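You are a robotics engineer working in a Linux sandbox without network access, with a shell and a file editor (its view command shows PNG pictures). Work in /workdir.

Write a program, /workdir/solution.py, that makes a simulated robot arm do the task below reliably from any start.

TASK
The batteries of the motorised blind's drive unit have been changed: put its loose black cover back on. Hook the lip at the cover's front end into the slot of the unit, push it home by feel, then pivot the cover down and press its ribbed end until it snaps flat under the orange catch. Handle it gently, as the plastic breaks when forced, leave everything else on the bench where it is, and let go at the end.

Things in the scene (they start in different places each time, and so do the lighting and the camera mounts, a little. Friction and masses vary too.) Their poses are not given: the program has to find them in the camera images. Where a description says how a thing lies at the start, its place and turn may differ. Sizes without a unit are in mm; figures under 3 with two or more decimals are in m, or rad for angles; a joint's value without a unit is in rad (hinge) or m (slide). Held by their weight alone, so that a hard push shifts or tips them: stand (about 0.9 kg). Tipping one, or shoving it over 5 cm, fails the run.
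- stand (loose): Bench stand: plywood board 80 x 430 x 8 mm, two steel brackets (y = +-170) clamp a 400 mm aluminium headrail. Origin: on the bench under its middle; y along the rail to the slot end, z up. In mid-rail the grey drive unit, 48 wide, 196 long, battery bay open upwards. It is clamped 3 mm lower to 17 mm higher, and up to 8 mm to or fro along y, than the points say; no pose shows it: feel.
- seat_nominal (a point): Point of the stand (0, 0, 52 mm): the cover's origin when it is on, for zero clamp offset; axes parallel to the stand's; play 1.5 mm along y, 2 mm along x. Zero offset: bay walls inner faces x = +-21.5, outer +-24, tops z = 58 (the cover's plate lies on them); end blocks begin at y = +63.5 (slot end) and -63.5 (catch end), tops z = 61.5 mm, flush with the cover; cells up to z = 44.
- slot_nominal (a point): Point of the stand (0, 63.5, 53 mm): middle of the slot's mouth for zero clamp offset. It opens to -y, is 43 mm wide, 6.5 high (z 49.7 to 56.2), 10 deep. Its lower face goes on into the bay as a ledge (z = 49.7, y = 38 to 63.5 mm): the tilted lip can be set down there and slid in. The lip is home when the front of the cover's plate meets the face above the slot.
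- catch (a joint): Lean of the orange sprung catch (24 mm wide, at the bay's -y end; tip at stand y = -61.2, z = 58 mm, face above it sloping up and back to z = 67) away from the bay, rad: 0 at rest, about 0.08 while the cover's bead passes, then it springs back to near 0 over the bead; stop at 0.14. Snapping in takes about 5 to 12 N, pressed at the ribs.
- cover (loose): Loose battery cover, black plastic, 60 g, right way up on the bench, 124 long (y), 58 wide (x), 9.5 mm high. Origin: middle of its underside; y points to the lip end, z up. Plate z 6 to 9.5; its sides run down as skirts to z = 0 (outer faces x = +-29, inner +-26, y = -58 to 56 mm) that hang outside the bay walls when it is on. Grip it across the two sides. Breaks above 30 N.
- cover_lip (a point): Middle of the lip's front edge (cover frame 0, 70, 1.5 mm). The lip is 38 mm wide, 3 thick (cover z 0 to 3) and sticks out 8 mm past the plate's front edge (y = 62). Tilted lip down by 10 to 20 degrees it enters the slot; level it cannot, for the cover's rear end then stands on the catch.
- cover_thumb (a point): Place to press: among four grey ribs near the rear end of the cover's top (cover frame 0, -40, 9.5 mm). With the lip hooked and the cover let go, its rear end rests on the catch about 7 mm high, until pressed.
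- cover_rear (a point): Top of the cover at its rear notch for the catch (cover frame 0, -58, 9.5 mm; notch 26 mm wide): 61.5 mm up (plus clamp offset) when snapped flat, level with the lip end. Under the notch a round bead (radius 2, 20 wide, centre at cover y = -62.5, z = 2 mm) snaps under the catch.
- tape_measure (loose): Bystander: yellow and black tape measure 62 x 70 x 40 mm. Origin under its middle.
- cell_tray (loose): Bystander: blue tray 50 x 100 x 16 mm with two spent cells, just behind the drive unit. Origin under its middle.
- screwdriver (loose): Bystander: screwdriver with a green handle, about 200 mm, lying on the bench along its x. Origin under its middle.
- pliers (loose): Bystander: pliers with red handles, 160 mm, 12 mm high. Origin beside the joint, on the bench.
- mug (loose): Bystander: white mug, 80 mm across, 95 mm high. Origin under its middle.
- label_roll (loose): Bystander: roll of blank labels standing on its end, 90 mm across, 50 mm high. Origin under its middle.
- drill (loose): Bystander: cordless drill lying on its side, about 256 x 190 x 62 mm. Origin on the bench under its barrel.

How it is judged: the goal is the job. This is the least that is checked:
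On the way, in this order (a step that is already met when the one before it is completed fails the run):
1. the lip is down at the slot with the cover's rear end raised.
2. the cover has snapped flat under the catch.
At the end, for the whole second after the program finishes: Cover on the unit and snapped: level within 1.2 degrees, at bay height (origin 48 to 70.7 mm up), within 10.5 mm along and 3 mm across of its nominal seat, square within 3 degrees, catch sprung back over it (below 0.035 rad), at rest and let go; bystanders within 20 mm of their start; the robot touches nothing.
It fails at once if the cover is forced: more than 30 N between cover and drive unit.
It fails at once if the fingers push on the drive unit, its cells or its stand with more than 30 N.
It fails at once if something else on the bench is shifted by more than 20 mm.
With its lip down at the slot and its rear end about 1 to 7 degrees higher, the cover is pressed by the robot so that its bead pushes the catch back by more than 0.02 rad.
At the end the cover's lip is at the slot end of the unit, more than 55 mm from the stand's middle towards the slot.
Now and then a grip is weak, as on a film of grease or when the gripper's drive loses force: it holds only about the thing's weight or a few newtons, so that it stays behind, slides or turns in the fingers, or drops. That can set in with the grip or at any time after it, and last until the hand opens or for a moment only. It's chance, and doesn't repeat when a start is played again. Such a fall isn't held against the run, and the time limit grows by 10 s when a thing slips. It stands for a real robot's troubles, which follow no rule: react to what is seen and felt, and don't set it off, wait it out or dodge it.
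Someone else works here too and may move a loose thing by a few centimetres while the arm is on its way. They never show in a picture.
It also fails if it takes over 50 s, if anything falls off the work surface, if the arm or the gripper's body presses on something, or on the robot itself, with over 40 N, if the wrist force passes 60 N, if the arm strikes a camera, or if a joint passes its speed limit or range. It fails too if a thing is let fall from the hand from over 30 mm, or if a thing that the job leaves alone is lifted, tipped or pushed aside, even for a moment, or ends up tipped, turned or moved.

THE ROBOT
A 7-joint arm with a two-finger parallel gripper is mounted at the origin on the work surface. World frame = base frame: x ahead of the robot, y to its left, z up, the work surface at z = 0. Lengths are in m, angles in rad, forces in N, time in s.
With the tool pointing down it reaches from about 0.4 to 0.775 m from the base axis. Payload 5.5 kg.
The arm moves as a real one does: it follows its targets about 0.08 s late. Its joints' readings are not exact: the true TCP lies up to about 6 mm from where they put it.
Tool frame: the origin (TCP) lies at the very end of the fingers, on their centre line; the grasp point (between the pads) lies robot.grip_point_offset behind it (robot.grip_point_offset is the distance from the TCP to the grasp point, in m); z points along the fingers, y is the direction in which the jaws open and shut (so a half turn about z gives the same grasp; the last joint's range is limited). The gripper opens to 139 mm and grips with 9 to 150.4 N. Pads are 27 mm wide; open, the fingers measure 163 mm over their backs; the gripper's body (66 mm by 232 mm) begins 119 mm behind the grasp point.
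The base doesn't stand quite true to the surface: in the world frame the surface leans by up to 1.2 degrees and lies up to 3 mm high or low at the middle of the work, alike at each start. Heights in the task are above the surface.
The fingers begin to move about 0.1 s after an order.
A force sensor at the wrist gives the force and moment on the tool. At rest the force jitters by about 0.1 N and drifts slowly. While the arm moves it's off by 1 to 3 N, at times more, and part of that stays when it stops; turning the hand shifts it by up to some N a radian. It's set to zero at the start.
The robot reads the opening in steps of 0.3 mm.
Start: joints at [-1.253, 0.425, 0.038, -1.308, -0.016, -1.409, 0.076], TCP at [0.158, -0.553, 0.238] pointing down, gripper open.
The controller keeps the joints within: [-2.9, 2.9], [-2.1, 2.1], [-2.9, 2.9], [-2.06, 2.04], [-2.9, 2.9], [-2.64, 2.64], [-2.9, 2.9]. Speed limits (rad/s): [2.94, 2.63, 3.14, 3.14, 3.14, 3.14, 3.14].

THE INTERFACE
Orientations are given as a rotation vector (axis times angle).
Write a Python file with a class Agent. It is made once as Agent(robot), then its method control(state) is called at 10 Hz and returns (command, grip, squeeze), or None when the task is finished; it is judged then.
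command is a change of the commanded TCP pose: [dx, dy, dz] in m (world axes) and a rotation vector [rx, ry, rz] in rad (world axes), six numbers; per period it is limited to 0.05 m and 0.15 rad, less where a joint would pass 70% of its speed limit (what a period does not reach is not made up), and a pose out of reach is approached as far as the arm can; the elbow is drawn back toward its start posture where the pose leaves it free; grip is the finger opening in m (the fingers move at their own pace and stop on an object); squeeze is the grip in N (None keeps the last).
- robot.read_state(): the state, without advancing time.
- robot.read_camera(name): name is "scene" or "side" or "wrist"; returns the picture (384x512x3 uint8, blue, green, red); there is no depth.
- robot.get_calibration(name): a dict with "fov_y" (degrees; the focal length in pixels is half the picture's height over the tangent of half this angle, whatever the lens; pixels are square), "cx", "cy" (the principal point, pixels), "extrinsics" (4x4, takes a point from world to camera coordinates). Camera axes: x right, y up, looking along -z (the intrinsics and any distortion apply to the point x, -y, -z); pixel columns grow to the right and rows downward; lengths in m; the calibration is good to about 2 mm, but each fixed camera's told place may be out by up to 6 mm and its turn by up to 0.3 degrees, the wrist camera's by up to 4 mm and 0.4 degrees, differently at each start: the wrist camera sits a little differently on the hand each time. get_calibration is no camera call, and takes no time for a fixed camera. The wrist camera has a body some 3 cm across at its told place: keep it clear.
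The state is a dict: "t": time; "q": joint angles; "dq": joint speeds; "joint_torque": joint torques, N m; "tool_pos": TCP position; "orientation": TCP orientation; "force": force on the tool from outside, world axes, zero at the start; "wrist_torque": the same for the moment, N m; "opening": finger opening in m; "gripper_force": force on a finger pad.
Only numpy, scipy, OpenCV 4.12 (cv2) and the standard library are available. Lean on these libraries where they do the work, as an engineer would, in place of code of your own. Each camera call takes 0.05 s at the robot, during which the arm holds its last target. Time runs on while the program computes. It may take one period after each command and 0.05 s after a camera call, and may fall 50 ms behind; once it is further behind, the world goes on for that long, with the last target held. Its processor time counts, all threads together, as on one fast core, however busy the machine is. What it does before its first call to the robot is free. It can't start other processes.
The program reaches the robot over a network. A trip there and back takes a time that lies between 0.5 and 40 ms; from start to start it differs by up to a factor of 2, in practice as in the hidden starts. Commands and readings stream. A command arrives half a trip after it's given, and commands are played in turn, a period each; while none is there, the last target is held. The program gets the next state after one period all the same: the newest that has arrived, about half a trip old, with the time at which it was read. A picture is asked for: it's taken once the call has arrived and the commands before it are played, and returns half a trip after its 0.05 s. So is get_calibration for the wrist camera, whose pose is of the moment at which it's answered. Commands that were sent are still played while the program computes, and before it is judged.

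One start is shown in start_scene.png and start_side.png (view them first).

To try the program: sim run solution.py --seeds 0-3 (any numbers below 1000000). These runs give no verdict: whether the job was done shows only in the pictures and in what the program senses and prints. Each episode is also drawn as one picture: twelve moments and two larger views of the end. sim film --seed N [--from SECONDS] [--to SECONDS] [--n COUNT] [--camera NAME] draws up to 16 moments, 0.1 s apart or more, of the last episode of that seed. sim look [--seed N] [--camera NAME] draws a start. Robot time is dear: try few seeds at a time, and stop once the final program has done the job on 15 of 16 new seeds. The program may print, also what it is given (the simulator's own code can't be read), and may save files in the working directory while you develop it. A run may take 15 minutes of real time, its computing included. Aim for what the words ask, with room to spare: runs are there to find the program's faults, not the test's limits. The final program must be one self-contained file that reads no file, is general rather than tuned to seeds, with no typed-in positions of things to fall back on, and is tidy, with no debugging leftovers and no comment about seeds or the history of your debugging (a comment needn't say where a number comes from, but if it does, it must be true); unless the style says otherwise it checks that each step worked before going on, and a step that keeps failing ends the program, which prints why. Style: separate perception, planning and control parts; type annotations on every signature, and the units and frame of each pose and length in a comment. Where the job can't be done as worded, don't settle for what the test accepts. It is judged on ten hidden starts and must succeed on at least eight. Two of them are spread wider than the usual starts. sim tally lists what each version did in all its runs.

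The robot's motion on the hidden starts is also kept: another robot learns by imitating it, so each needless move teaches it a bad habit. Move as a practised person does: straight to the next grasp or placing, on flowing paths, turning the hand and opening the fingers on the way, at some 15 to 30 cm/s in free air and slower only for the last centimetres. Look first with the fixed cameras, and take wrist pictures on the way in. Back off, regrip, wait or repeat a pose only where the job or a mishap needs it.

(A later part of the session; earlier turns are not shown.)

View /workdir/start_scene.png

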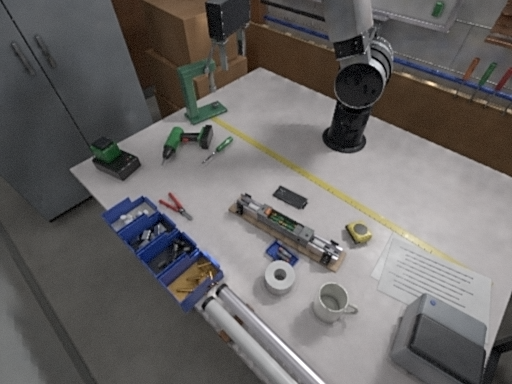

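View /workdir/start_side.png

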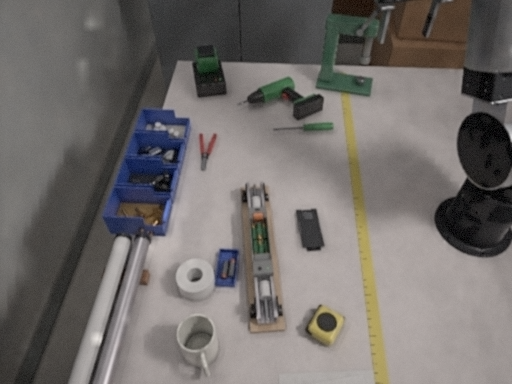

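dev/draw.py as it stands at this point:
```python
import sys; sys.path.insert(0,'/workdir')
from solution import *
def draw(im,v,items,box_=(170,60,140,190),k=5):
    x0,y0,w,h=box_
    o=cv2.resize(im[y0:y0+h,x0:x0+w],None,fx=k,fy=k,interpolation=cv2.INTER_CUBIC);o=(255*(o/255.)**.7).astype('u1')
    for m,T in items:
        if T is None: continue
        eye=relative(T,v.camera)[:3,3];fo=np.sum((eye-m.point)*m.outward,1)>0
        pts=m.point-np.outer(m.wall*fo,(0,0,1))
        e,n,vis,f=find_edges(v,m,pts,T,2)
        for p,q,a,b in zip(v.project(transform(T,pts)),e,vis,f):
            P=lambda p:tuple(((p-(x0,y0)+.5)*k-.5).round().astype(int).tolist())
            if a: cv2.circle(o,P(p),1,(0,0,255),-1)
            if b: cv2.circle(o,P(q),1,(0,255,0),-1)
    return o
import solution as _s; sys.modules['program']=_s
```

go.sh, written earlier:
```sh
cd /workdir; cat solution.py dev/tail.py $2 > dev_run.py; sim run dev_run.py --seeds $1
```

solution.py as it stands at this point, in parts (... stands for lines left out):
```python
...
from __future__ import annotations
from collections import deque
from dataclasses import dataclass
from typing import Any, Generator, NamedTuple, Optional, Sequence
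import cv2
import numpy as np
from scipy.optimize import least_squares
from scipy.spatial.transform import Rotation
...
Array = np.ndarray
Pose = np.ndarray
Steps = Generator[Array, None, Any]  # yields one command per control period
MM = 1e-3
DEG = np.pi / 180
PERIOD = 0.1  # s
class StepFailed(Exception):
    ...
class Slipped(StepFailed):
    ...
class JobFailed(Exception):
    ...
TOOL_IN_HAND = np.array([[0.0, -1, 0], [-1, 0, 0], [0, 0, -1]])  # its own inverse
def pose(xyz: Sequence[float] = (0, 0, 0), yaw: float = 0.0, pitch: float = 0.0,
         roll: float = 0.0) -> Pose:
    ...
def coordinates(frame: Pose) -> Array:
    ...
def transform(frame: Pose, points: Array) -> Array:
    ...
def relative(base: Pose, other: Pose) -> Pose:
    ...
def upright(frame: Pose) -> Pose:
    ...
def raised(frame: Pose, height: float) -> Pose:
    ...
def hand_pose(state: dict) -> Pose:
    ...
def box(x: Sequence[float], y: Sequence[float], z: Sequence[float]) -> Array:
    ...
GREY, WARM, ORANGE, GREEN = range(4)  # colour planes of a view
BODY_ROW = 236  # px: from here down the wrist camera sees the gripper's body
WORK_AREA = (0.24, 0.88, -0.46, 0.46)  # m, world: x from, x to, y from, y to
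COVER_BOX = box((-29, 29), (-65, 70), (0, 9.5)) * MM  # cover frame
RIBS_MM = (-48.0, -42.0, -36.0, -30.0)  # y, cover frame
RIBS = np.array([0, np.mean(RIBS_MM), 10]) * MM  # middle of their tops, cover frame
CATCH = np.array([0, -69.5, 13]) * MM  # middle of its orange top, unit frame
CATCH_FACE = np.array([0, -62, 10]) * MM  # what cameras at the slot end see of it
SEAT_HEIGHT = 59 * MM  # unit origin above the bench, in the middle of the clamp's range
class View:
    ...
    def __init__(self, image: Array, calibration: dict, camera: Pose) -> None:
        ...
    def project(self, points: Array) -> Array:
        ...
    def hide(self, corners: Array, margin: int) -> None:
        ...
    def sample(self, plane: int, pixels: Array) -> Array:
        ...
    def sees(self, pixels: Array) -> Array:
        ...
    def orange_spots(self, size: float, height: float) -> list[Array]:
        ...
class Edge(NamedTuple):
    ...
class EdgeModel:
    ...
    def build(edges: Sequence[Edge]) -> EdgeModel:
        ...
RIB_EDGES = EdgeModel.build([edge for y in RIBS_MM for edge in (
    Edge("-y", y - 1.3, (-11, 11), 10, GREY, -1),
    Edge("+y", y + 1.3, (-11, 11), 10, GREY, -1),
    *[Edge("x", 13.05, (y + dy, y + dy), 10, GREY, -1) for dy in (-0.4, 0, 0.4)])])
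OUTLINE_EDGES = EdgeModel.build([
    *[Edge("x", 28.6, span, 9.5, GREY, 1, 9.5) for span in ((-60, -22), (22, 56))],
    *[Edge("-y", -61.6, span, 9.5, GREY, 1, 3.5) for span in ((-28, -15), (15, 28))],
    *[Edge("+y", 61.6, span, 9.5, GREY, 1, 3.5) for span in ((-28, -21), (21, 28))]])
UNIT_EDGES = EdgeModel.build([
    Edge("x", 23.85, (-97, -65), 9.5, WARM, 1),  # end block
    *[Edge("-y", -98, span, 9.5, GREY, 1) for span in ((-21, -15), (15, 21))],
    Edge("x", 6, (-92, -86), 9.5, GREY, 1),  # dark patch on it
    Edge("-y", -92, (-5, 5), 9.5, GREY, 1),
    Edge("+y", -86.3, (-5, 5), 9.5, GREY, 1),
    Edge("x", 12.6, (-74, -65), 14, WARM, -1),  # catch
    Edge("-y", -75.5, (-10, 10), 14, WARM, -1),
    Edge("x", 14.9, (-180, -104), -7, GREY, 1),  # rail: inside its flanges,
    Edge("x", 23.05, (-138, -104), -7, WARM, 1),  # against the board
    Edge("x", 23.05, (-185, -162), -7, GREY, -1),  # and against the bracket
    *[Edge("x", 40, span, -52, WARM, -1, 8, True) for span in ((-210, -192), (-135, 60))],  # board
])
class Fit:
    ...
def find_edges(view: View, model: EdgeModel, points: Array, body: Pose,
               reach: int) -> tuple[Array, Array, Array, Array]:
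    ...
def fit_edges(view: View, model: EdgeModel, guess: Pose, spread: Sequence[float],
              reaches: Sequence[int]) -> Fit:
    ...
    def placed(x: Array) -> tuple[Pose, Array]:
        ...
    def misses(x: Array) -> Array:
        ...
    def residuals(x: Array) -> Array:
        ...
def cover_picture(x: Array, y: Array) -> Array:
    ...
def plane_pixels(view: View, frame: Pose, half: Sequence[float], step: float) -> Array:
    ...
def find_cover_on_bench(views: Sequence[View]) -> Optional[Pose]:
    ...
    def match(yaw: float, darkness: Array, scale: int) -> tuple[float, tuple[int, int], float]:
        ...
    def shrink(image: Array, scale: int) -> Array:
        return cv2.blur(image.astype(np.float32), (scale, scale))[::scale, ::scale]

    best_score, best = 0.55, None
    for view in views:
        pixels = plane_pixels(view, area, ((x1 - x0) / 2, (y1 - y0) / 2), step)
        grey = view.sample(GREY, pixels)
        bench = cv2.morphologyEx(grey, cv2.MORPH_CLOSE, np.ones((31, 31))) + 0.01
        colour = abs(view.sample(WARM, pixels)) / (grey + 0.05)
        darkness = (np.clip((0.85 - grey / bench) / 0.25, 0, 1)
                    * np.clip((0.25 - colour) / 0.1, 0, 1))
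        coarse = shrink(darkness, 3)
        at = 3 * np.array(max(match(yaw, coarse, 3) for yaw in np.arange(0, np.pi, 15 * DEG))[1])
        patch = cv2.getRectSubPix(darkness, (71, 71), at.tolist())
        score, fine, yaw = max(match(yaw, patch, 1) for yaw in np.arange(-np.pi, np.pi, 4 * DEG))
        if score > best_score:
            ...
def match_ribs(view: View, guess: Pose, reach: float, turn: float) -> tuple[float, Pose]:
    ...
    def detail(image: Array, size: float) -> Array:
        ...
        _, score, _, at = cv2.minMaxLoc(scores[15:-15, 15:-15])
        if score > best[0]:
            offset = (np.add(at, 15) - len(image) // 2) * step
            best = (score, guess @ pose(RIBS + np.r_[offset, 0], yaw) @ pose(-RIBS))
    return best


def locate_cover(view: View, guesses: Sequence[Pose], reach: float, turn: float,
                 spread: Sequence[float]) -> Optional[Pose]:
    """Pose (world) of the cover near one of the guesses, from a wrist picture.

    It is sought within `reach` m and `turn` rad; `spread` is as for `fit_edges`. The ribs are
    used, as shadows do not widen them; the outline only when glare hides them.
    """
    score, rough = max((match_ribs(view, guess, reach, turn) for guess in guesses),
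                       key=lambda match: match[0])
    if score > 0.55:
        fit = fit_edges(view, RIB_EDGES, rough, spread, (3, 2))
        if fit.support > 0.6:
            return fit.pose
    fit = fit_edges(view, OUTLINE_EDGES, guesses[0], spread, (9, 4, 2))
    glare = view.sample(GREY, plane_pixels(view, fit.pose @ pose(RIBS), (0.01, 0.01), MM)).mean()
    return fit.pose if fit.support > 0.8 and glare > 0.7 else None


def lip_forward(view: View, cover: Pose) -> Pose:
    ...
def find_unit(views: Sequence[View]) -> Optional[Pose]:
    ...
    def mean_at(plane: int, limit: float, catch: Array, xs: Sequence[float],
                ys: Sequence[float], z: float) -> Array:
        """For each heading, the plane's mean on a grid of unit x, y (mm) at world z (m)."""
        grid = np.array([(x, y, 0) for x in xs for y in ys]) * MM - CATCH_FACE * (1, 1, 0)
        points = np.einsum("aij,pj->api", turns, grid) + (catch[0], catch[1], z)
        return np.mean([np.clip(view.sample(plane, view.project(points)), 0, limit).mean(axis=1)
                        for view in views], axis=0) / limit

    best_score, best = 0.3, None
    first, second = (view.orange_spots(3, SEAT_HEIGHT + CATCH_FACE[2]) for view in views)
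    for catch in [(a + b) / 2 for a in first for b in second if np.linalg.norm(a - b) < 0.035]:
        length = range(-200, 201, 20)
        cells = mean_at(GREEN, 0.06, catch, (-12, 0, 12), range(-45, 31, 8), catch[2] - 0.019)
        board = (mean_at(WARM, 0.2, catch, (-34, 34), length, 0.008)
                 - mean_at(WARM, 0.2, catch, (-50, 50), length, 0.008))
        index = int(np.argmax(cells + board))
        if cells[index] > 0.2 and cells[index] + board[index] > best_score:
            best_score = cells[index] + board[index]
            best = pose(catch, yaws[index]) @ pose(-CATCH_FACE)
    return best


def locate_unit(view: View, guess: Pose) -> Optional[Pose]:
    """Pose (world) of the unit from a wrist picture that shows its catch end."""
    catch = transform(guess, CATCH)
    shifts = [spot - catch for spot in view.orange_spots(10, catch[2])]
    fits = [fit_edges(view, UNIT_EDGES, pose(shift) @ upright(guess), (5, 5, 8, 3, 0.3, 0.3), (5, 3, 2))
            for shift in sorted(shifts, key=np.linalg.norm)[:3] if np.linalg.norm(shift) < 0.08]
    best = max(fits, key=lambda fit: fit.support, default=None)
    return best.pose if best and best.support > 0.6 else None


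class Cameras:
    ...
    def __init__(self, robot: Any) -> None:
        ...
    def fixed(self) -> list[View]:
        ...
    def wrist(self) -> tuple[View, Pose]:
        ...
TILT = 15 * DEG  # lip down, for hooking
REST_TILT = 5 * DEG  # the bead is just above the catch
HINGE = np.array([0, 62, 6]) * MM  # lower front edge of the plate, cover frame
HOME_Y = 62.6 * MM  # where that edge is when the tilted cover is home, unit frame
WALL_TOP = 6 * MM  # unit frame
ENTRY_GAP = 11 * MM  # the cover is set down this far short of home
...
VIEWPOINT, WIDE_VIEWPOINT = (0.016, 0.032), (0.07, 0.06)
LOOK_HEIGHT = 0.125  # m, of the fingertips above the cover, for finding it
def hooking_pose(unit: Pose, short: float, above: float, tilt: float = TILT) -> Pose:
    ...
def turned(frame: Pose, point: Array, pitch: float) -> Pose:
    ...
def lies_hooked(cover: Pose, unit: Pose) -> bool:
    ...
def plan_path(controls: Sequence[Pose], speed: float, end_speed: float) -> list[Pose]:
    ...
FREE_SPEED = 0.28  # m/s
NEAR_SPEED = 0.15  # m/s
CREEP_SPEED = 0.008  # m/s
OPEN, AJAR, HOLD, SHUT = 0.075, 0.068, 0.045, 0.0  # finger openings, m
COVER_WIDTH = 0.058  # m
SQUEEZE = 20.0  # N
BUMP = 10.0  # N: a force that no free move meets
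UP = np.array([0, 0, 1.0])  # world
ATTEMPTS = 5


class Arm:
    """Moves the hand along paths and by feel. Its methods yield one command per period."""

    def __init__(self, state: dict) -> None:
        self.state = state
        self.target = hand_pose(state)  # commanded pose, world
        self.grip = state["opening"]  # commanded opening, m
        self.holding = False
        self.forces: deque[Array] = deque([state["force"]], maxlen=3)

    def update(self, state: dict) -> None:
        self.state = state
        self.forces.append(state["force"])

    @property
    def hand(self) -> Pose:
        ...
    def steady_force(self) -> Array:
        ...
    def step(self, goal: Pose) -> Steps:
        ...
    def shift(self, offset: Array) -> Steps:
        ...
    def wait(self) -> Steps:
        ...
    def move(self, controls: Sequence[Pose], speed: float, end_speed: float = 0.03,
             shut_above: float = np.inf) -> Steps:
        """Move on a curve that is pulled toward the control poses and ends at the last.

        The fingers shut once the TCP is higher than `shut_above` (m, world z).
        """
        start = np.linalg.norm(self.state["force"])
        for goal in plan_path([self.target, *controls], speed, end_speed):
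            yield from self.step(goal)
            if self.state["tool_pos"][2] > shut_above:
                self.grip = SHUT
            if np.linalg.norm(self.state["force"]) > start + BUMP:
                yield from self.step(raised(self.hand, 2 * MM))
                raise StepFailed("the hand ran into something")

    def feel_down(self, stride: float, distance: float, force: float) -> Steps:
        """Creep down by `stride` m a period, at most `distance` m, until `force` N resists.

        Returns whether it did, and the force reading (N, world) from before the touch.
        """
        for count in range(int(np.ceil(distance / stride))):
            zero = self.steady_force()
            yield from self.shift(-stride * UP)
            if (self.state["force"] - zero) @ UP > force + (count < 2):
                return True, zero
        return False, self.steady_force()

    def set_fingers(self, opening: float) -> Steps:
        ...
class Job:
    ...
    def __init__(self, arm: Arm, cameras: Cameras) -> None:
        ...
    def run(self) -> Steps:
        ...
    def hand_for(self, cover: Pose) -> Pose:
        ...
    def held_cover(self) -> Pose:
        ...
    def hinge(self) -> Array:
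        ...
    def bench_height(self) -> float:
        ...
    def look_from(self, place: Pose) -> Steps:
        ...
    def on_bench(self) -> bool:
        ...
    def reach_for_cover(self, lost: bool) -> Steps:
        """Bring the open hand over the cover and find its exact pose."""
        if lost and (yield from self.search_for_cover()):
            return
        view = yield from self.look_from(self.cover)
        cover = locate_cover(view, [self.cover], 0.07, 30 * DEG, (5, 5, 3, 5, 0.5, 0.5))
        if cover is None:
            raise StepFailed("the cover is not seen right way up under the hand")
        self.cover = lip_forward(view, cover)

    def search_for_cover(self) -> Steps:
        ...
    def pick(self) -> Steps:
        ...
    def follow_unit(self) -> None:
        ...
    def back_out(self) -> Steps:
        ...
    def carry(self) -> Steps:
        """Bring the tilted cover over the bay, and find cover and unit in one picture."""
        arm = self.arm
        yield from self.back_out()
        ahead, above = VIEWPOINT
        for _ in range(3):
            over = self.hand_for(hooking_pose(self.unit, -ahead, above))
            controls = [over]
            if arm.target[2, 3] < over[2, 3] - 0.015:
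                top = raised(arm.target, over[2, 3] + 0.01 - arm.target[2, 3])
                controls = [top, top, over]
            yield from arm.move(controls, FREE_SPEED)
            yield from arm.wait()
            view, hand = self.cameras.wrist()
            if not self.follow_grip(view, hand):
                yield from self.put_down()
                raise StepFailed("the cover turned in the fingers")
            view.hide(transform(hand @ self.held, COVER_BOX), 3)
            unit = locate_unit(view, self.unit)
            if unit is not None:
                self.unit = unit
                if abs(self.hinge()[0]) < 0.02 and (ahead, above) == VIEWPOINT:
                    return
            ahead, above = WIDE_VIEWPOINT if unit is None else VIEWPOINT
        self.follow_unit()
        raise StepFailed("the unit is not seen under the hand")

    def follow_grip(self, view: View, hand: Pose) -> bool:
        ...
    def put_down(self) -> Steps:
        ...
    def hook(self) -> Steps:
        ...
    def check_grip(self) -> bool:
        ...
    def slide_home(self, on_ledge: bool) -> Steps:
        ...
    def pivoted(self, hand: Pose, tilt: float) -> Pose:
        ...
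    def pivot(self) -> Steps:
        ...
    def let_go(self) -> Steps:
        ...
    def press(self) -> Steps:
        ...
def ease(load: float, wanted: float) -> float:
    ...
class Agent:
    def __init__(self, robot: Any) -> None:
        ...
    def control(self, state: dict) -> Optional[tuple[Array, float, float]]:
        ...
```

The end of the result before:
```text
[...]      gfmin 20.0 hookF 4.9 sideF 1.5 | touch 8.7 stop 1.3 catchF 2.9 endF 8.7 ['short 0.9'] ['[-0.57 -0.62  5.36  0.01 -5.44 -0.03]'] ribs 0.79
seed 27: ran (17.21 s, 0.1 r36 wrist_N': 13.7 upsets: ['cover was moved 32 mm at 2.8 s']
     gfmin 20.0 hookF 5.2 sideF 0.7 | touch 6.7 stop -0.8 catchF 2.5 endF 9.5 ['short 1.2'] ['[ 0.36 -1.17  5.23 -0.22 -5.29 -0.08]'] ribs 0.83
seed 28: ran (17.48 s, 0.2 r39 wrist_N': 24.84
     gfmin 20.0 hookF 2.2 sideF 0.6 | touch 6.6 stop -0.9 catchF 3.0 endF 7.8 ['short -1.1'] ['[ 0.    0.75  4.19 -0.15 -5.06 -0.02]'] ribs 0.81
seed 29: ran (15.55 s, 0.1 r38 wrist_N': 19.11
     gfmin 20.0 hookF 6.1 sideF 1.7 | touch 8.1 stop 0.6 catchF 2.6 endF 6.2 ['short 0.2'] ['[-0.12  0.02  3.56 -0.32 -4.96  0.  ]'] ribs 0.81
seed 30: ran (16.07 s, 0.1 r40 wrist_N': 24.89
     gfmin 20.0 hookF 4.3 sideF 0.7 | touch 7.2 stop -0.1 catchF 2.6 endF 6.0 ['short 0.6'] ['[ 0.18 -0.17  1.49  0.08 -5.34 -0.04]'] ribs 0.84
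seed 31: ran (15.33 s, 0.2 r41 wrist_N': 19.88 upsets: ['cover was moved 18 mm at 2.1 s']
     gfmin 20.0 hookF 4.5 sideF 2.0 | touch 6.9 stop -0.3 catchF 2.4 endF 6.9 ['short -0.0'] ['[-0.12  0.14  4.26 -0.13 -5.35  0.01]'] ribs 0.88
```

```bash
cd /workdir; cat > dev/cat.py <<'E'

_ct5=Agent.control
def _ct6(self,st):
    if _S['phase']=='press' and st['opening']<.003: self.job.cameras.wrist()
    return _ct5(self,st)
Agent.control=_ct6
E
sh dev/go.sh 21 dev/cat.py | grep -E "saved|ran"
cat > dev/lim.py <<'E'

def _lim(self):
    a=self.arm
    for T in (pose((.42,.3,.125),-50*DEG),pose((.62,0,.125),0),pose((.36,-.05,.06),0.5),pose((.62,0,.125),0)):
        yield from a.move([raised(T,.1),T],FREE_SPEED)
        for _ in range(3): yield from a.wait()
        print(_c(relative(T,a.hand)),a.state['q'])
Job.run=_lim
E
sh dev/go.sh 21 dev/lim.py
cat > dev/t6.py <<'E'
from draw import *
import solution as S,pickle,glob,inspect
src=inspect.getsource(find_cover_on_bench).replace("        if score > best_score","        LOG.append((round(score,2),*(area[:2,3]+(at + fine - 35 - np.array(grey.shape[::-1]) // 2) * step).round(2).tolist(),round(yaw/DEG)));c2=coarse.copy();cv2.circle(c2,(at//3).tolist(),8,0,-1);LOG.append(round(max(match(y,c2,3) for y in np.arange(0,np.pi,15*DEG))[0],2))\n        if score > best_score")
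src2=inspect.getsource(find_unit).replace("        if cells[index] > 0.2 and","        LOG2.append((round(float(cells[index]+board[index]),2),round(float(cells[index]),2)))\n        if cells[index] > 0.2 and")
seen=set()
for f in sorted(glob.glob('dev/r*.pkl')):
    L=pickle.load(open(f,'rb'));P=L['pics'][:2]
    if len(P)<2: continue
    key=round(P[0]['cam'][0,3],5)
    if key in seen: continue
    seen.add(key);LOG=[];LOG2=[];exec(src);exec(src2);V=[View(p['im'],p['cal'],p['cam']) for p in P];find_cover_on_bench(V);find_unit(V);print(f,LOG,sorted(LOG2)[::-1][:2])
E
python3 dev/t6.py
```

```text
seed 21: ran (17.95 s, 0.17 s of it while the program computed)
    saved r42
seed 21: ran (10.92 s)
  peaks (forces smoothed over 0.04 s; joint_speed as a share of its limit): {'wrist_N': 11.78, 'joint_speed': 0.73}
  printed:
    [  9.38 -22.54   6.52   1.56   0.33   1.81] [ 0.91  0.45 -0.37 -1.62  0.22 -1.1   2.89]
    [-12.34 -19.75   4.52   1.89   0.09   1.71] [ 0.06  0.61 -0.06 -1.31  0.04 -1.25  1.54]
    [-17.28 -14.45   6.35   1.81  -0.12   1.37] [ 0.26  0.31 -0.4  -2.05  0.14 -0.82  0.82]
    [-12.49 -20.83   5.47   1.76   0.09   1.65] [ 0.13  0.65 -0.19 -1.27  0.12 -1.26  1.48]
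    saved r43
seed 21 drawn, picture: /workdir/pics/film_57_21.png
1 run
dev/r0.pkl [(0.84, 0.49, 0.14, -8), 0.52, (0.87, 0.5, 0.14, -4), 0.49] [(0.95, 0.62), (0.15, 0.0)]
dev/r1.pkl [(0.85, 0.49, 0.04, -20), 0.6, (0.88, 0.49, 0.04, -20), 0.56] [(1.07, 0.66), (0.28, 0.0)]
dev/r10.pkl [(0.85, 0.55, 0.16, -8), 0.48, (0.87, 0.55, 0.16, -8), 0.53] [(1.16, 0.69), (0.46, 0.45)]
dev/r11.pkl [(0.84, 0.55, 0.05, -4), 0.48, (0.9, 0.55, 0.06, -4), 0.49] [(0.94, 0.6), (0.1, 0.0)]
dev/r12.pkl [(0.81, 0.46, -0.01, 8), 0.54, (0.88, 0.46, 0.0, 8), 0.48] [(1.11, 0.74), (0.8, 0.68)]
dev/r13.pkl [(0.82, 0.46, 0.05, -4), 0.54, (0.81, 0.47, 0.05, -4), 0.49] [(1.1, 0.64), (0.13, 0.0)]
dev/r14.pkl [(0.83, 0.51, 0.22, 20), 0.46, (0.89, 0.52, 0.22, 20), 0.45] [(0.94, 0.58), (0.57, 0.55)]
dev/r15.pkl [(0.66, 0.45, -0.03, -4), 0.47, (0.89, 0.43, -0.04, -4), 0.54] [(0.61, 0.35), (0.08, 0.0)]
dev/r17.pkl [(0.83, 0.42, -0.1, -16), 0.56, (0.85, 0.42, -0.1, -16), 0.5] [(1.17, 0.74), (0.31, 0.28)]
dev/r18.pkl [(0.82, 0.49, -0.09, -16), 0.52, (0.87, 0.48, -0.09, -16), 0.56] [(1.1, 0.77), (0.08, 0.0)]
dev/r21.pkl [(0.84, 0.52, -0.02, 32), 0.5, (0.87, 0.51, -0.02, 32), 0.56] [(0.61, 0.35), (0.11, 0.0)]
dev/r22.pkl [(0.53, 0.49, -0.45, 128), 0.47, (0.88, 0.44, 0.09, 0), 0.52] [(0.65, 0.34), (0.09, 0.0)]
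dev/r23.pkl [(0.83, 0.52, 0.1, 8), 0.55, (0.86, 0.52, 0.1, 8), 0.6] [(1.09, 0.65), (0.21, 0.0)]
dev/r24.pkl [(0.79, 0.48, -0.04, 24), 0.55, (0.82, 0.48, -0.04, 24), 0.55] [(1.21, 0.75), (0.69, 0.67)]
dev/r25.pkl [(0.85, 0.52, 0.06, 4), 0.47, (0.88, 0.52, 0.05, 4), 0.53] [(0.9, 0.48), (0.21, 0.0)]
dev/r28.pkl [(0.84, 0.55, -0.07, 4), 0.58, (0.86, 0.54, -0.07, 0), 0.61] [(1.01, 0.63), (0.22, 0.0)]
dev/r29.pkl [(0.85, 0.49, -0.17, 4), 0.48, (0.6, 0.42, -0.36, 96), 0.53] [(0.87, 0.47), (0.11, 0.0)]
dev/r30.pkl [(0.79, 0.46, 0.07, 16), 0.55, (0.86, 0.46, 0.07, 16), 0.55] [(1.17, 0.73), (0.28, 0.0)]
dev/r31.pkl [(0.54, 0.45, -0.45, 148), 0.46, (0.88, 0.46, -0.02, -24), 0.55] [(0.73, 0.41), (0.15, 0.0)]
dev/r32.pkl [(0.86, 0.43, 0.26, 12), 0.52, (0.84, 0.43, 0.25, 12), 0.52] [(0.79, 0.43), (0.24, 0.0)]
dev/r33.pkl [(0.81, 0.52, 0.16, 4), 0.52, (0.84, 0.52, 0.16, 4), 0.52] [(1.05, 0.65), (0.14, 0.0)]
dev/r34.pkl [(0.78, 0.5, -0.04, -8), 0.51, (0.85, 0.5, -0.04, -12), 0.54] [(1.07, 0.66), (0.4, 0.38)]
dev/r35.pkl [(0.84, 0.5, -0.14, -4), 0.62, (0.84, 0.5, -0.14, -4), 0.5] [(0.95, 0.53), (0.16, 0.0)]
dev/r36.pkl [(0.86, 0.54, 0.2, 4), 0.56, (0.82, 0.52, 0.2, 4), 0.47] [(0.81, 0.52), (0.09, 0.0)]
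dev/r37.pkl [(0.81, 0.44, 0.06, 4), 0.54, (0.87, 0.44, 0.05, 4), 0.57] [(1.23, 0.75), (0.25, 0.0)]
dev/r38.pkl [(0.83, 0.52, -0.14, 4), 0.45, (0.88, 0.51, -0.13, 4), 0.55] [(1.01, 0.68), (0.21, 0.0)]
dev/r39.pkl [(0.85, 0.44, 0.02, -20), 0.5, (0.74, 0.44, 0.02, -16), 0.48] [(0.93, 0.46), (0.15, 0.0)]
dev/r40.pkl [(0.78, 0.39, 0.22, 8), 0.59, (0.82, 0.39, 0.21, 12), 0.64] [(1.03, 0.54), (0.08, 0.0)]
dev/r41.pkl [(0.59, 0.52, -0.49, -180), 0.41, (0.8, 0.45, -0.06, 12), 0.56] [(0.91, 0.47), (0.14, 0.0)]
```

```bash
cd /workdir; python3 - <<'E'
exec(open('dev/ed.py').read())
rep("ATTEMPTS = 5\n","""JOINT_RANGES = np.array([2.9, 2.1, 2.9, 2.04, 2.9, 2.64, 2.9])  # rad, to either side
JOINT_SPEEDS = np.array([2.94, 2.63, 3.14, 3.14, 3.14, 3.14, 3.14])  # rad/s
ATTEMPTS = 5
""")
rep("        self.holding = False\n        self.forces","        self.holding = False\n        self.strained = False  # a joint was at a limit, so commands may have been cut short\n        self.forces")
rep('''        self.forces.append(state["force"])
''','''        self.forces.append(state["force"])
        self.strained |= bool(np.any(abs(state["q"]) > JOINT_RANGES - 0.03)
                              or np.any(abs(state["dq"]) > 0.6 * JOINT_SPEEDS))
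''')
cut('''        start = np.linalg.norm(self.state["force"])''',"    def feel_down",'''        yield from self.follow(plan_path([self.target, *controls], speed, end_speed), shut_above)
        for _ in range(2):
            if not self.strained:
                return
            for _ in range(2):
                yield from self.wait()
            self.strained = False
            miss = coordinates(relative(self.target, self.hand))
            if np.linalg.norm(miss[:3]) < 2.5 * MM and np.linalg.norm(miss[3:]) < 0.7 * DEG:
                return
            self.target = self.hand
            yield from self.follow(plan_path([self.target, controls[-1]], speed / 3, end_speed))

    def follow(self, path: Sequence[Pose], shut_above: float = np.inf) -> Steps:
        """Command these hand poses (world) in turn, and stop if the hand meets something."""
        start = np.linalg.norm(self.state["force"])
        for goal in path:
            yield from self.step(goal)
            if self.state["tool_pos"][2] > shut_above:
                self.grip = SHUT
            if np.linalg.norm(self.state["force"]) > start + BUMP:
                yield from self.step(raised(self.hand, 2 * MM))
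                raise StepFailed("the hand ran into something")

''')
save()
E
sh dev/go.sh 21 dev/lim.py
cat > dev/t7.py <<'E'
from draw import *
import pickle
L=pickle.load(open('dev/r42.pkl','rb'));U=L['log'][-1]['unit'];O=[]
for p in L['pics']:
    if p['phase'] in('let_go','press') and p['cal']['fov_y']>69:
        v=View(p['im'],p['cal'],p['cam']);px=plane_pixels(v,U@pose((0,-.075,.0135)),(.02,.022),.0002)
        w=v.sample(GREY,px)[:,70:130].mean(1);g=np.gradient(w);y=-75+(np.arange(len(w))-110)*.2
        e=y[85:130][g[85:130].argmax()];b=y[30:70][g[30:70].argmax()]
        print('%.1f z %.1f F %.1f catch rear edge - patch edge %.1f'%(p['t'],(p['st']['tool_pos'][2]-U[2,3])*1e3-10,p['st']['force'][2],e-b));O.append(cv2.remap(p['im'],px.astype('f4'),None,2))
while len(O)%9:O.append(0*O[0])
cv2.imwrite('dev/a.png',np.vstack([np.hstack(O[i:i+9]) for i in range(0,len(O),9)]))
E
python3 dev/t7.py
```

View /workdir/dev/a.png

```text
seed 21: ran (13.12 s)
  peaks (forces smoothed over 0.04 s; joint_speed as a share of its limit): {'wrist_N': 8.86, 'joint_speed': 0.73}
  printed:
    [ 0.47  0.67  1.99 -0.12  0.2   0.07] [ 1.03  0.56 -0.53 -1.53  0.3  -1.12  2.89]
    [ 0.51  0.34  1.43 -0.04  0.1   0.01] [ 0.12  0.63 -0.11 -1.3   0.07 -1.22  1.58]
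    [-0.65 -0.25 -0.31 -0.09 -0.    0.04] [ 0.33  0.34 -0.44 -2.05  0.2  -0.8   0.85]
    [ 1.67 -0.21 -0.44 -0.   -0.02 -0.07] [ 0.17  0.65 -0.19 -1.28  0.12 -1.22  1.54]
    saved r44
seed 21 drawn, picture: /workdir/pics/film_58_21.png
1 run
11.2 z -3.3 F -0.1 catch rear edge - patch edge 11.4
11.9 z 18.1 F -0.4 catch rear edge - patch edge 12.6
12.0 z 12.9 F -0.1 catch rear edge - patch edge 12.2
12.2 z 10.0 F 0.4 catch rear edge - patch edge 12.8
12.3 z 9.6 F -0.0 catch rear edge - patch edge 12.8
12.5 z 8.9 F 0.2 catch rear edge - patch edge 12.2
12.7 z 8.0 F 0.2 catch rear edge - patch edge 12.2
12.8 z 7.4 F 0.1 catch rear edge - patch edge 13.6
13.0 z 6.8 F 1.2 catch rear edge - patch edge 12.2
13.2 z 6.2 F 1.3 catch rear edge - patch edge 12.0
13.3 z 5.6 F 1.3 catch rear edge - patch edge 11.4
13.5 z 5.0 F 1.5 catch rear edge - patch edge 10.6
13.7 z 4.4 F 2.5 catch rear edge - patch edge 10.2
13.8 z 3.8 F 0.8 catch rear edge - patch edge 10.4
14.0 z 3.1 F 0.4 catch rear edge - patch edge 10.2
14.1 z 2.5 F 0.5 catch rear edge - patch edge 12.2
14.3 z 2.0 F 0.3 catch rear edge - patch edge 13.0
14.5 z 1.3 F 0.1 catch rear edge - patch edge 13.2
14.6 z 0.8 F 0.2 catch rear edge - patch edge 13.2
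14.8 z 0.5 F 0.1 catch rear edge - patch edge 13.0
15.0 z 0.1 F 0.1 catch rear edge - patch edge 12.8
15.1 z -0.2 F 0.1 catch rear edge - patch edge 12.8
15.3 z -0.6 F -0.1 catch rear edge - patch edge 12.6
15.4 z -0.8 F 3.2 catch rear edge - patch edge 12.6
15.6 z -0.8 F 7.9 catch rear edge - patch edge 13.2
15.8 z -0.9 F 7.7 catch rear edge - patch edge 12.2
15.9 z 2.3 F -2.2 catch rear edge - patch edge 12.4
16.1 z 15.5 F -1.6 catch rear edge - patch edge 12.2
16.3 z 29.8 F -2.2 catch rear edge - patch edge 13.0
16.4 z 40.7 F -0.7 catch rear edge - patch edge 11.8
```

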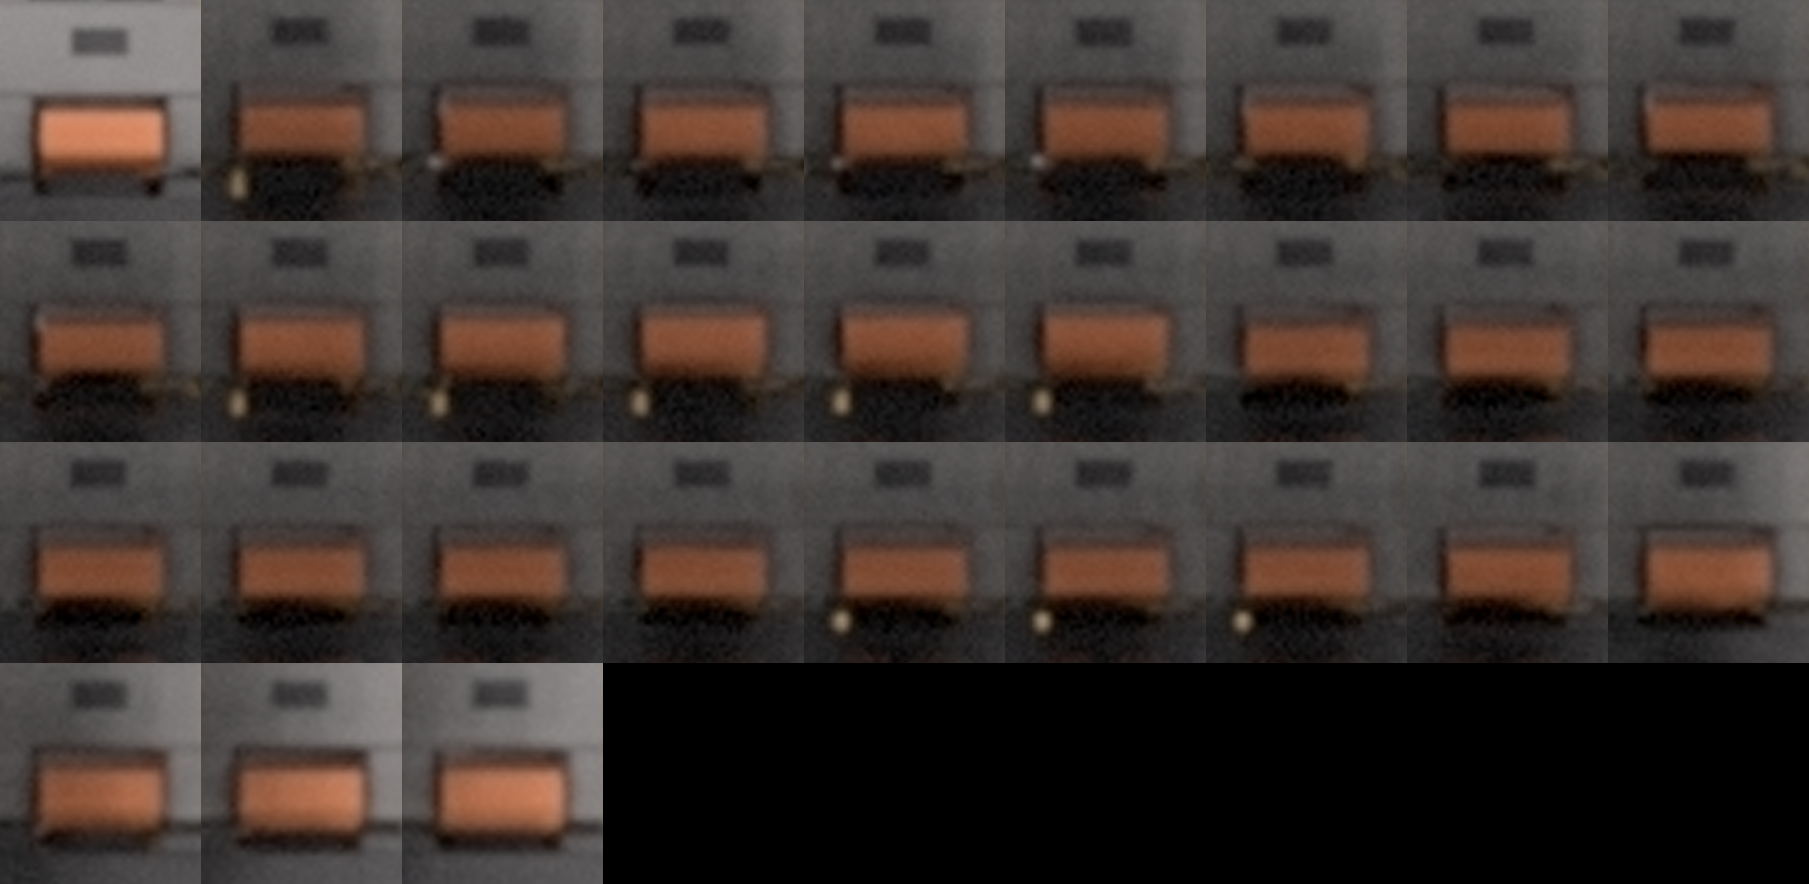

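```bash
cd /workdir; cat > dev/t8.py <<'E'
from draw import *
import pickle,glob
seen={}
for f in sorted(glob.glob('dev/r*.pkl')):
    L=pickle.load(open(f,'rb'));E=L['ev']
    c=[e[3] for e in E if e[1]=='locate_cover'];u=[e[3] for e in E if e[1]=='locate_unit'];c0=[e[3] for e in E if e[1]=='find_cover_on_bench']
    if not c or not u: continue
    T=relative(u[0],c[1]);g=transform(T,box((.029,.029),(-.0135,.0135),(0,0)));cc=transform(T,COVER_BOX)
    seen[round(L['pics'][0]['cam'][0,3],5)]=(round((-g[:,0].max()-.04)*1e3),round((-cc[:,0].max()-.04)*1e3),round(T[1,3]*1e3),round((c[1][0,3]-c0[0][0,3])*1e3))
print(sorted(seen.values()))
E
python3 dev/t8.py; sed -n '/^# Control/,$p' solution.py
```

```text
[(-3, -9, 327, -30), (15, 8, 340, 11), (19, 9, 237, 29), (23, 8, 246, 4), (34, 29, 71, 7), (36, 20, -25, 6), (36, 28, -52, 22), (44, 42, -164, 19), (51, 41, -97, 4), (53, 19, 65, 12), (54, 54, 51, 7), (65, 48, -134, -12), (66, 57, -69, 12), (66, 64, 189, 8), (69, 55, -57, -20), (78, 66, -32, -13), (78, 68, 36, 14), (79, 72, -104, 20), (84, 57, -122, 15), (90, 79, -71, 5), (94, 93, 107, -4), (99, 96, 109, -20), (100, 90, 87, 12), (102, 83, -34, 8), (105, 96, 322, 4), (115, 103, 91, 13), (130, 123, -16, 19)]
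# Control
# --------------------------------------------------------------------------------------

FREE_SPEED = 0.28  # m/s
NEAR_SPEED = 0.15  # m/s
CREEP_SPEED = 0.008  # m/s
OPEN, AJAR, HOLD, SHUT = 0.075, 0.068, 0.045, 0.0  # finger openings, m
COVER_WIDTH = 0.058  # m
SQUEEZE = 20.0  # N
BUMP = 10.0  # N: a force that no free move meets
UP = np.array([0, 0, 1.0])  # world
JOINT_RANGES = np.array([2.9, 2.1, 2.9, 2.04, 2.9, 2.64, 2.9])  # rad, to either side
JOINT_SPEEDS = np.array([2.94, 2.63, 3.14, 3.14, 3.14, 3.14, 3.14])  # rad/s
ATTEMPTS = 5


class Arm:
    """Moves the hand along paths and by feel. Its methods yield one command per period."""

    def __init__(self, state: dict) -> None:
        self.state = state
        self.target = hand_pose(state)  # commanded pose, world
        self.grip = state["opening"]  # commanded opening, m
        self.holding = False
        self.strained = False  # a joint was at a limit, so commands may have been cut short
        self.forces: deque[Array] = deque([state["force"]], maxlen=3)

    def update(self, state: dict) -> None:
        self.state = state
        self.forces.append(state["force"])
        self.strained |= bool(np.any(abs(state["q"]) > JOINT_RANGES - 0.03)
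                              or np.any(abs(state["dq"]) > 0.6 * JOINT_SPEEDS))

    @property
    def hand(self) -> Pose:
        """Measured pose, world."""
        return hand_pose(self.state)

    def steady_force(self) -> Array:
        """The last readings' median (N, world), to tell contact from the sensor's offset."""
        return np.median(self.forces, axis=0)

    def step(self, goal: Pose) -> Steps:
        """Command a hand pose (world) for one period."""
        turn = Rotation.from_matrix(goal[:3, :3] @ self.target[:3, :3].T).as_rotvec()
        command = np.r_[goal[:3, 3] - self.target[:3, 3], turn]
        self.target = goal
        yield command
        if self.holding and abs(self.state["opening"] - COVER_WIDTH) > 0.006:
            raise Slipped("the cover slipped out of the fingers")

    def shift(self, offset: Array) -> Steps:
        """Move by `offset` (m, world) in one period."""
        yield from self.step(pose(offset) @ self.target)

    def wait(self) -> Steps:
        yield from self.step(self.target)

    def move(self, controls: Sequence[Pose], speed: float, end_speed: float = 0.03,
             shut_above: float = np.inf) -> Steps:
        """Move on a curve that is pulled toward the control poses and ends at the last.

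        The fingers shut once the TCP is higher than `shut_above` (m, world z).
        """
        yield from self.follow(plan_path([self.target, *controls], speed, end_speed), shut_above)
        for _ in range(2):
            if not self.strained:
                return
            for _ in range(2):
                yield from self.wait()
            self.strained = False
            miss = coordinates(relative(self.target, self.hand))
            if np.linalg.norm(miss[:3]) < 2.5 * MM and np.linalg.norm(miss[3:]) < 0.7 * DEG:
                return
            self.target = self.hand
            yield from self.follow(plan_path([self.target, controls[-1]], speed / 3, end_speed))

    def follow(self, path: Sequence[Pose], shut_above: float = np.inf) -> Steps:
        """Command these hand poses (world) in turn, and stop if the hand meets something."""
        start = np.linalg.norm(self.state["force"])
        for goal in path:
            yield from self.step(goal)
            if self.state["tool_pos"][2] > shut_above:
                self.grip = SHUT
            if np.linalg.norm(self.state["force"]) > start + BUMP:
                yield from self.step(raised(self.hand, 2 * MM))
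                raise StepFailed("the hand ran into something")

    def feel_down(self, stride: float, distance: float, force: float) -> Steps:
        """Creep down by `stride` m a period, at most `distance` m, until `force` N resists.

        Returns whether it did, and the force reading (N, world) from before the touch.
        """
        for count in range(int(np.ceil(distance / stride))):
            zero = self.steady_force()
            yield from self.shift(-stride * UP)
            if (self.state["force"] - zero) @ UP > force + (count < 2):
                return True, zero
        return False, self.steady_force()

    def set_fingers(self, opening: float) -> Steps:
        """Move the fingers to `opening` m and wait until they are there or have stopped."""
        self.grip = opening
        for count in range(12):
            before = self.state["opening"]
            yield from self.wait()
            stopped = count > 1 and abs(self.state["opening"] - before) < 0.001
            if stopped or abs(self.state["opening"] - opening) < 0.003:
                return


class Job:
    """The task from start to end, each step checked before the next."""

    def __init__(self, arm: Arm, cameras: Cameras) -> None:
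        self.arm = arm
        self.cameras = cameras
        self.unit = np.eye(4)  # world
        self.cover = np.eye(4)  # world, where it last lay
        self.held = np.eye(4)  # the cover in the hand frame
        self.held_exactly = False  # gripped flat on the bench and not moved in the fingers since
        self.bench: Optional[Pose] = None  # world: the hand when it first touched the bench
        self.zero = np.zeros(3)  # N, world: the force reading just before the lip touched

    def run(self) -> Steps:
        views = self.cameras.fixed()
        unit, cover = find_unit(views), find_cover_on_bench(views)
        if unit is None or cover is None:
            raise JobFailed("the fixed cameras do not show both the unit and the cover")
        self.unit, self.cover = unit, cover
        pressed = 0
        for attempt in range(ATTEMPTS):
            try:
                hooked = False
                if not self.arm.holding:
                    yield from self.reach_for_cover(lost=attempt > 0)
                    hooked = pressed < 2 and lies_hooked(self.cover, self.unit)
                    if not hooked:
                        yield from self.pick()
                if not hooked:
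                    yield from self.carry()
                    yield from self.hook()
                    yield from self.pivot()
                    yield from self.let_go()
                pressed += 1
                yield from self.press()
                return
            except StepFailed as failure:
                print(f"Attempt {attempt + 1}: {failure}")
                if isinstance(failure, Slipped):
                    self.cover = self.held_cover()
                    self.arm.holding = False
        raise JobFailed(f"the cover is not on after {ATTEMPTS} attempts")

    def hand_for(self, cover: Pose) -> Pose:
        """The hand pose (world) that puts the held cover at this pose (world)."""
        return cover @ np.linalg.inv(self.held)

    def held_cover(self) -> Pose:
        """Pose (world) of the cover in the fingers."""
        return self.arm.hand @ self.held

    def hinge(self) -> Array:
        """The held cover's lower front edge (m, unit frame)."""
        return transform(relative(self.unit, self.held_cover()), HINGE)

    def bench_height(self) -> float:
        """World z (m) of the bench, as felt if it has been."""
        return 0.0 if self.bench is None else self.bench[2, 3]

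    def look_from(self, place: Pose) -> Steps:
        """Go to look down on a place (world) with open fingers; returns the wrist view."""
        arm = self.arm
        arm.grip = OPEN
        look = raised(upright(place), LOOK_HEIGHT)
        height = max(arm.target[2, 3], look[2, 3])
        corner = look if arm.target[2, 3] > look[2, 3] else arm.target
        yield from arm.move([raised(corner, height - corner[2, 3]), look], FREE_SPEED, 0.08)
        return self.cameras.wrist()[0]

    def on_bench(self) -> bool:
        return self.cover[2, 3] < self.bench_height() + 0.022

    def reach_for_cover(self, lost: bool) -> Steps:
        """Bring the open hand over the cover and find its exact pose."""
        if lost and (yield from self.search_for_cover()):
            return
        view = yield from self.look_from(self.cover)
        cover = locate_cover(view, [self.cover], 0.07, 30 * DEG, (5, 5, 3, 5, 0.5, 0.5))
        if cover is None:
            raise StepFailed("the cover is not seen right way up under the hand")
        self.cover = lip_forward(view, cover)

    def search_for_cover(self) -> Steps:
        """Look where the cover was lost. Returns whether it lies right under the hand."""
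        yield from self.arm.set_fingers(OPEN)
        levels = np.linspace(self.bench_height(), self.unit[2, 3] + 0.012, 3)
        if abs(relative(self.unit, self.cover)[0, 3]) < 0.07:
            levels = levels[::-1]
        guesses = [raised(upright(self.cover), z - self.cover[2, 3]) for z in levels]
        view = yield from self.look_from(guesses[0])
        cover = locate_cover(view, guesses, 0.1, 90 * DEG, (5, 5, 15, 5, 1, 1))
        if cover is not None:
            self.cover = lip_forward(view, cover)
            return np.linalg.norm(self.cover[:2, 3] - guesses[0][:2, 3]) < 0.03
        cover = find_cover_on_bench(self.cameras.fixed())
        if cover is None:
            raise StepFailed("no camera shows the cover")
        self.cover = raised(cover, self.bench_height())
        return False

    def pick(self) -> Steps:
        """Grip the cover across its sides and measure how it sits in the fingers."""
        arm = self.arm
        on_bench, first = self.on_bench(), self.bench is None
        stride = 0.5 * MM
        if on_bench:
            above = raised(upright(self.cover), 5.5 * MM if first else
                           self.bench_height() + 4.5 * MM - self.cover[2, 3])
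        else:
            x, y, z = relative(self.unit, self.cover)[:3, 3]
            if abs(x) < 8 * MM:  # the fingers pass on both sides of the unit
                stride = 1.5 * MM
                if y < 3 * MM:  # the rear end lies on the catch
                    self.cover = turned(upright(self.cover), RIBS, -REST_TILT)
                self.cover = raised(self.cover, -np.clip(z - 8 * MM, 0, 5 * MM))
            above = raised(self.cover, 12 * MM)
        yield from arm.move([raised(above, 0.05), above], FREE_SPEED, CREEP_SPEED)
        touched, _ = yield from arm.feel_down(stride, 0.018, 2)
        if on_bench and not touched:
            raise StepFailed("the fingers did not find the bench")
        low = arm.hand
        arm.grip = HOLD
        if touched:
            yield from arm.shift((low[2, 3] + 0.3 * MM - arm.target[2, 3]) * UP)
        if first:
            self.follow_unit()
        yield from arm.set_fingers(HOLD)
        if abs(arm.state["opening"] - COVER_WIDTH) > 0.003:
            raise StepFailed("the fingers did not close on the cover's sides")
        view, hand = self.cameras.wrist()
        guess = raised(hand, low[2, 3] - hand[2, 3] if on_bench else 5 * MM)
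        seen = locate_cover(view, [guess], 0.015, 0, (5, 5, 4, 1, 0.1, 0.1))
        if seen is None:
            raise StepFailed("the cover is not seen in the fingers")
        self.held, self.held_exactly = relative(hand, seen), on_bench
        if first:
            # The cover is centred in the jaws and on the bench: the rest is the camera's error.
            error = pose((-self.held[0, 3], 0, low[2, 3] - seen[2, 3]))
            self.cameras.mount, self.held = error @ self.cameras.mount, error @ self.held
            self.bench = low
            self.unit = raised(self.unit, low[2, 3])
        arm.holding = True

    def follow_unit(self) -> None:
        """Check with the fixed cameras whether the stand has been moved."""
        unit = find_unit(self.cameras.fixed())
        if unit is not None and np.linalg.norm(unit[:2, 3] - self.unit[:2, 3]) > 0.012:
            self.unit = raised(unit, self.bench_height())

    def back_out(self) -> Steps:
        """If the held cover's lip is in the slot, raise the rear end and draw the lip out."""
        x, y, z = self.hinge() - (0, HOME_Y, WALL_TOP)
        if abs(x) < 6 * MM and abs(z) < 8 * MM and -ENTRY_GAP < y < 4 * MM:
            tilted = self.pivoted(self.arm.target, 0.8 * TILT)
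            drawn = pose(-(ENTRY_GAP + y) * self.unit[:3, 1] + MM * UP) @ tilted
            yield from self.arm.move([tilted, tilted, drawn], NEAR_SPEED / 2)

    def carry(self) -> Steps:
        """Bring the tilted cover over the bay, and find cover and unit in one picture."""
        arm = self.arm
        yield from self.back_out()
        ahead, above = VIEWPOINT
        for _ in range(3):
            over = self.hand_for(hooking_pose(self.unit, -ahead, above))
            controls = [over]
            if arm.target[2, 3] < over[2, 3] - 0.015:
                top = raised(arm.target, over[2, 3] + 0.01 - arm.target[2, 3])
                controls = [top, top, over]
            yield from arm.move(controls, FREE_SPEED)
            yield from arm.wait()
            view, hand = self.cameras.wrist()
            if not self.follow_grip(view, hand):
                yield from self.put_down()
                raise StepFailed("the cover turned in the fingers")
            view.hide(transform(hand @ self.held, COVER_BOX), 3)
            unit = locate_unit(view, self.unit)
            if unit is not None:
                self.unit = unit
                if abs(self.hinge()[0]) < 0.02 and (ahead, above) == VIEWPOINT:
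                    return
            ahead, above = WIDE_VIEWPOINT if unit is None else VIEWPOINT
        self.follow_unit()
        raise StepFailed("the unit is not seen under the hand")

    def follow_grip(self, view: View, hand: Pose) -> bool:
        """Allow for a cover that has slid or turned in the fingers; False if too far.

        `hand`: its pose (world) in that wrist view.
        """
        expected = hand @ self.held
        seen = locate_cover(view, [expected], 0.03, 0, (2, 5, 6, 0.5, 0.1, 0.1))
        if seen is None:
            return False
        shift = transform(relative(expected, seen), RIBS) - RIBS
        if np.all(abs(shift) < np.array([1, 0.8, 3.5]) * MM):
            return True
        # Ribs that have risen or sunk are taken to have turned about the pads.
        pitch = np.arctan2(-shift[2], -RIBS[1] - shift[1])
        self.held, self.held_exactly = relative(hand, turned(seen, RIBS, pitch)), False
        return abs(coordinates(self.held)[4]) < 20 * DEG and abs(self.held[1, 3]) < 0.025

    def put_down(self) -> Steps:
        """Lay the cover back where it was first picked up."""
        arm = self.arm
        top = raised(self.bench, arm.target[2, 3] + 0.03 - self.bench[2, 3])
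        yield from arm.move([raised(arm.target, 0.04), top, top, raised(self.bench, 0.07)],
                            FREE_SPEED)
        yield from arm.feel_down(3 * MM, 0.063, 6)
        self.cover = self.bench
        arm.holding = False

    def hook(self) -> Steps:
        """Set the lip down on the ledge and slide it home into the slot."""
        arm = self.arm
        doubt = 5 * MM if self.held_exactly else 9 * MM  # of the ledge's height under the lip
        yield from arm.move([self.hand_for(hooking_pose(self.unit, ENTRY_GAP, above))
                             for above in (0.025, doubt)], NEAR_SPEED, CREEP_SPEED)
        on_ledge, self.zero = yield from arm.feel_down(0.9 * MM, 2 * doubt + 4 * MM, 1.2)
        self.check_grip()
        yield from self.slide_home(on_ledge)
        if self.check_grip():
            yield from self.slide_home(on_ledge)
        miss = self.hinge()[2] - WALL_TOP
        if on_ledge and self.held_exactly:
            self.unit = raised(self.unit, miss)
        elif not self.held_exactly:
            self.held = turned(self.held, RIBS, -miss / (HINGE - RIBS)[1])
        if self.hinge()[1] < HOME_Y - 3.5 * MM:
            if self.held_exactly:
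                raise StepFailed("the lip caught before it was home")
            raise Slipped("the cover slides in the fingers instead of going home")

    def check_grip(self) -> bool:
        """Look whether a touch has moved the cover in the fingers, and allow for it."""
        before = self.held
        if not self.follow_grip(*self.cameras.wrist()):
            raise Slipped("the cover turned in the fingers")
        return self.held is not before

    def slide_home(self, on_ledge: bool) -> Steps:
        """Push the cover along the unit, bearing lightly on the ledge, until it stops."""
        ahead = self.unit[:3, 1]
        load = self.arm.state["force"] - self.zero
        for _ in range(30):
            short = HOME_Y - self.hinge()[1]
            stride = 1.6 * MM if short > 4.5 * MM else 0.6 * MM
            yield from self.arm.shift(stride * ahead + on_ledge * ease(load @ UP, 1.5) * UP)
            load = self.arm.state["force"] - self.zero
            if -load @ ahead > 1.3 + 0.5 * max(load @ UP, 0) or short < -3 * MM:
                return

    def pivoted(self, hand: Pose, tilt: float) -> Pose:
        """The hand pose (world) turned about the cover's front edge to this tilt (rad)."""
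        cover = hand @ self.held
        return self.hand_for(turned(cover, HINGE, -coordinates(relative(self.unit, cover))[4] - tilt))

    def pivot(self) -> Steps:
        """Turn the cover down until its rear end is at the catch, giving way to the unit."""
        arm = self.arm
        start = raised(arm.target, 0.3 * MM)
        tilt = -coordinates(relative(self.unit, start @ self.held))[4]
        for share in (1 - np.cos(np.linspace(0, np.pi, 10)[1:])) / 2:
            # Easing off the face keeps the arm's lag from shoving the stand.
            relief = pose((share - 1.8) * MM * self.unit[:3, 1])
            goal = self.pivoted(start, tilt - share * max(tilt - REST_TILT, 0))
            yield from arm.step(relief @ goal)
            load = (arm.state["force"] - self.zero) @ UP
            if load > (3 if share > 0.7 else 9):
                break
            start = raised(start, max(ease(load, 3), 0))

    def let_go(self) -> Steps:
        """Open the fingers and check that the cover lies hooked and square on the unit."""
        self.cover = self.held_cover()
        self.arm.holding = False
        yield from self.arm.set_fingers(AJAR)
        view, _ = self.cameras.wrist()
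        cover = locate_cover(view, [self.cover], 0.02, 6 * DEG, (3, 5, 3, 3, 1, 0.5))
        if cover is None:
            raise StepFailed("the cover is not seen on the unit")
        self.cover = cover
        view.hide(transform(cover, COVER_BOX), 3)
        unit = fit_edges(view, UNIT_EDGES, self.unit, (2, 3, 1, 1, 0.3, 0.3), (4, 2)).pose
        if not lies_hooked(cover, unit):
            raise StepFailed("the cover does not lie hooked on the unit")

    def press(self) -> Steps:
        """Press the ribs with shut fingers until the cover is down, then withdraw.

        It is down when the catch has given way and the cover has then come to a firm stop,
        or when it stands firm at the seat's height.
        """
        arm = self.arm
        ribs = upright(self.cover @ pose(RIBS))
        seat = transform(self.unit, RIBS)[2]  # m, world z of the ribs when down
        over = [raised(ribs, 0.02), raised(ribs, 1.5 * MM)]
        if arm.target[2, 3] < over[0][2, 3]:
            over.insert(0, raised(arm.target, over[0][2, 3] + 2 * MM - arm.target[2, 3]))
        yield from arm.move(over, 0.8 * NEAR_SPEED, CREEP_SPEED, shut_above=ribs[2, 3] - 2 * MM)
        yield from arm.shift(-0.6 * MM * UP)
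        zero = arm.steady_force()
        touch, peak, load, gave_way = -np.inf, 0.0, 0.0, False
        while True:
            height = arm.hand[2, 3] - seat
            touch = max(touch, height) if load > 1 else touch
            peak = max(peak, load)
            gave_way = gave_way or (peak > 1.3 and load < peak / 2)
            snapped = gave_way and touch - height > 4.5 * MM
            if load > (5 if snapped else 12) or arm.hand[2, 3] < ribs[2, 3] - 0.018:
                break
            near_stop = height < 1.5 * MM or touch - height > 5.5 * MM or load > 4
            yield from arm.shift(-(0.35 if near_stop else 0.6) * MM * UP)
            load = (arm.state["force"] - zero) @ UP
        yield from arm.move([raised(arm.target, 0.05)], NEAR_SPEED)
        if load < 5 or not (snapped or height < 3 * MM):
            raise StepFailed("the cover did not snap down")


def ease(load: float, wanted: float) -> float:
    """The step (m) along a contact force that brings it from `load` toward `wanted` N."""
    return float(np.clip(0.12 * (load - wanted), -0.3, 0.5)) * MM


class Agent:
    def __init__(self, robot: Any) -> None:
        self.arm = Arm(robot.read_state())
        self.job = Job(self.arm, Cameras(robot))
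        self.steps = self.job.run()

    def control(self, state: dict) -> Optional[tuple[Array, float, float]]:
        self.arm.update(state)
        try:
            return next(self.steps), self.arm.grip, SQUEEZE
        except StopIteration:
            return None
        except JobFailed as failure:
            print(f"Stopped: {failure}")
            return None
```

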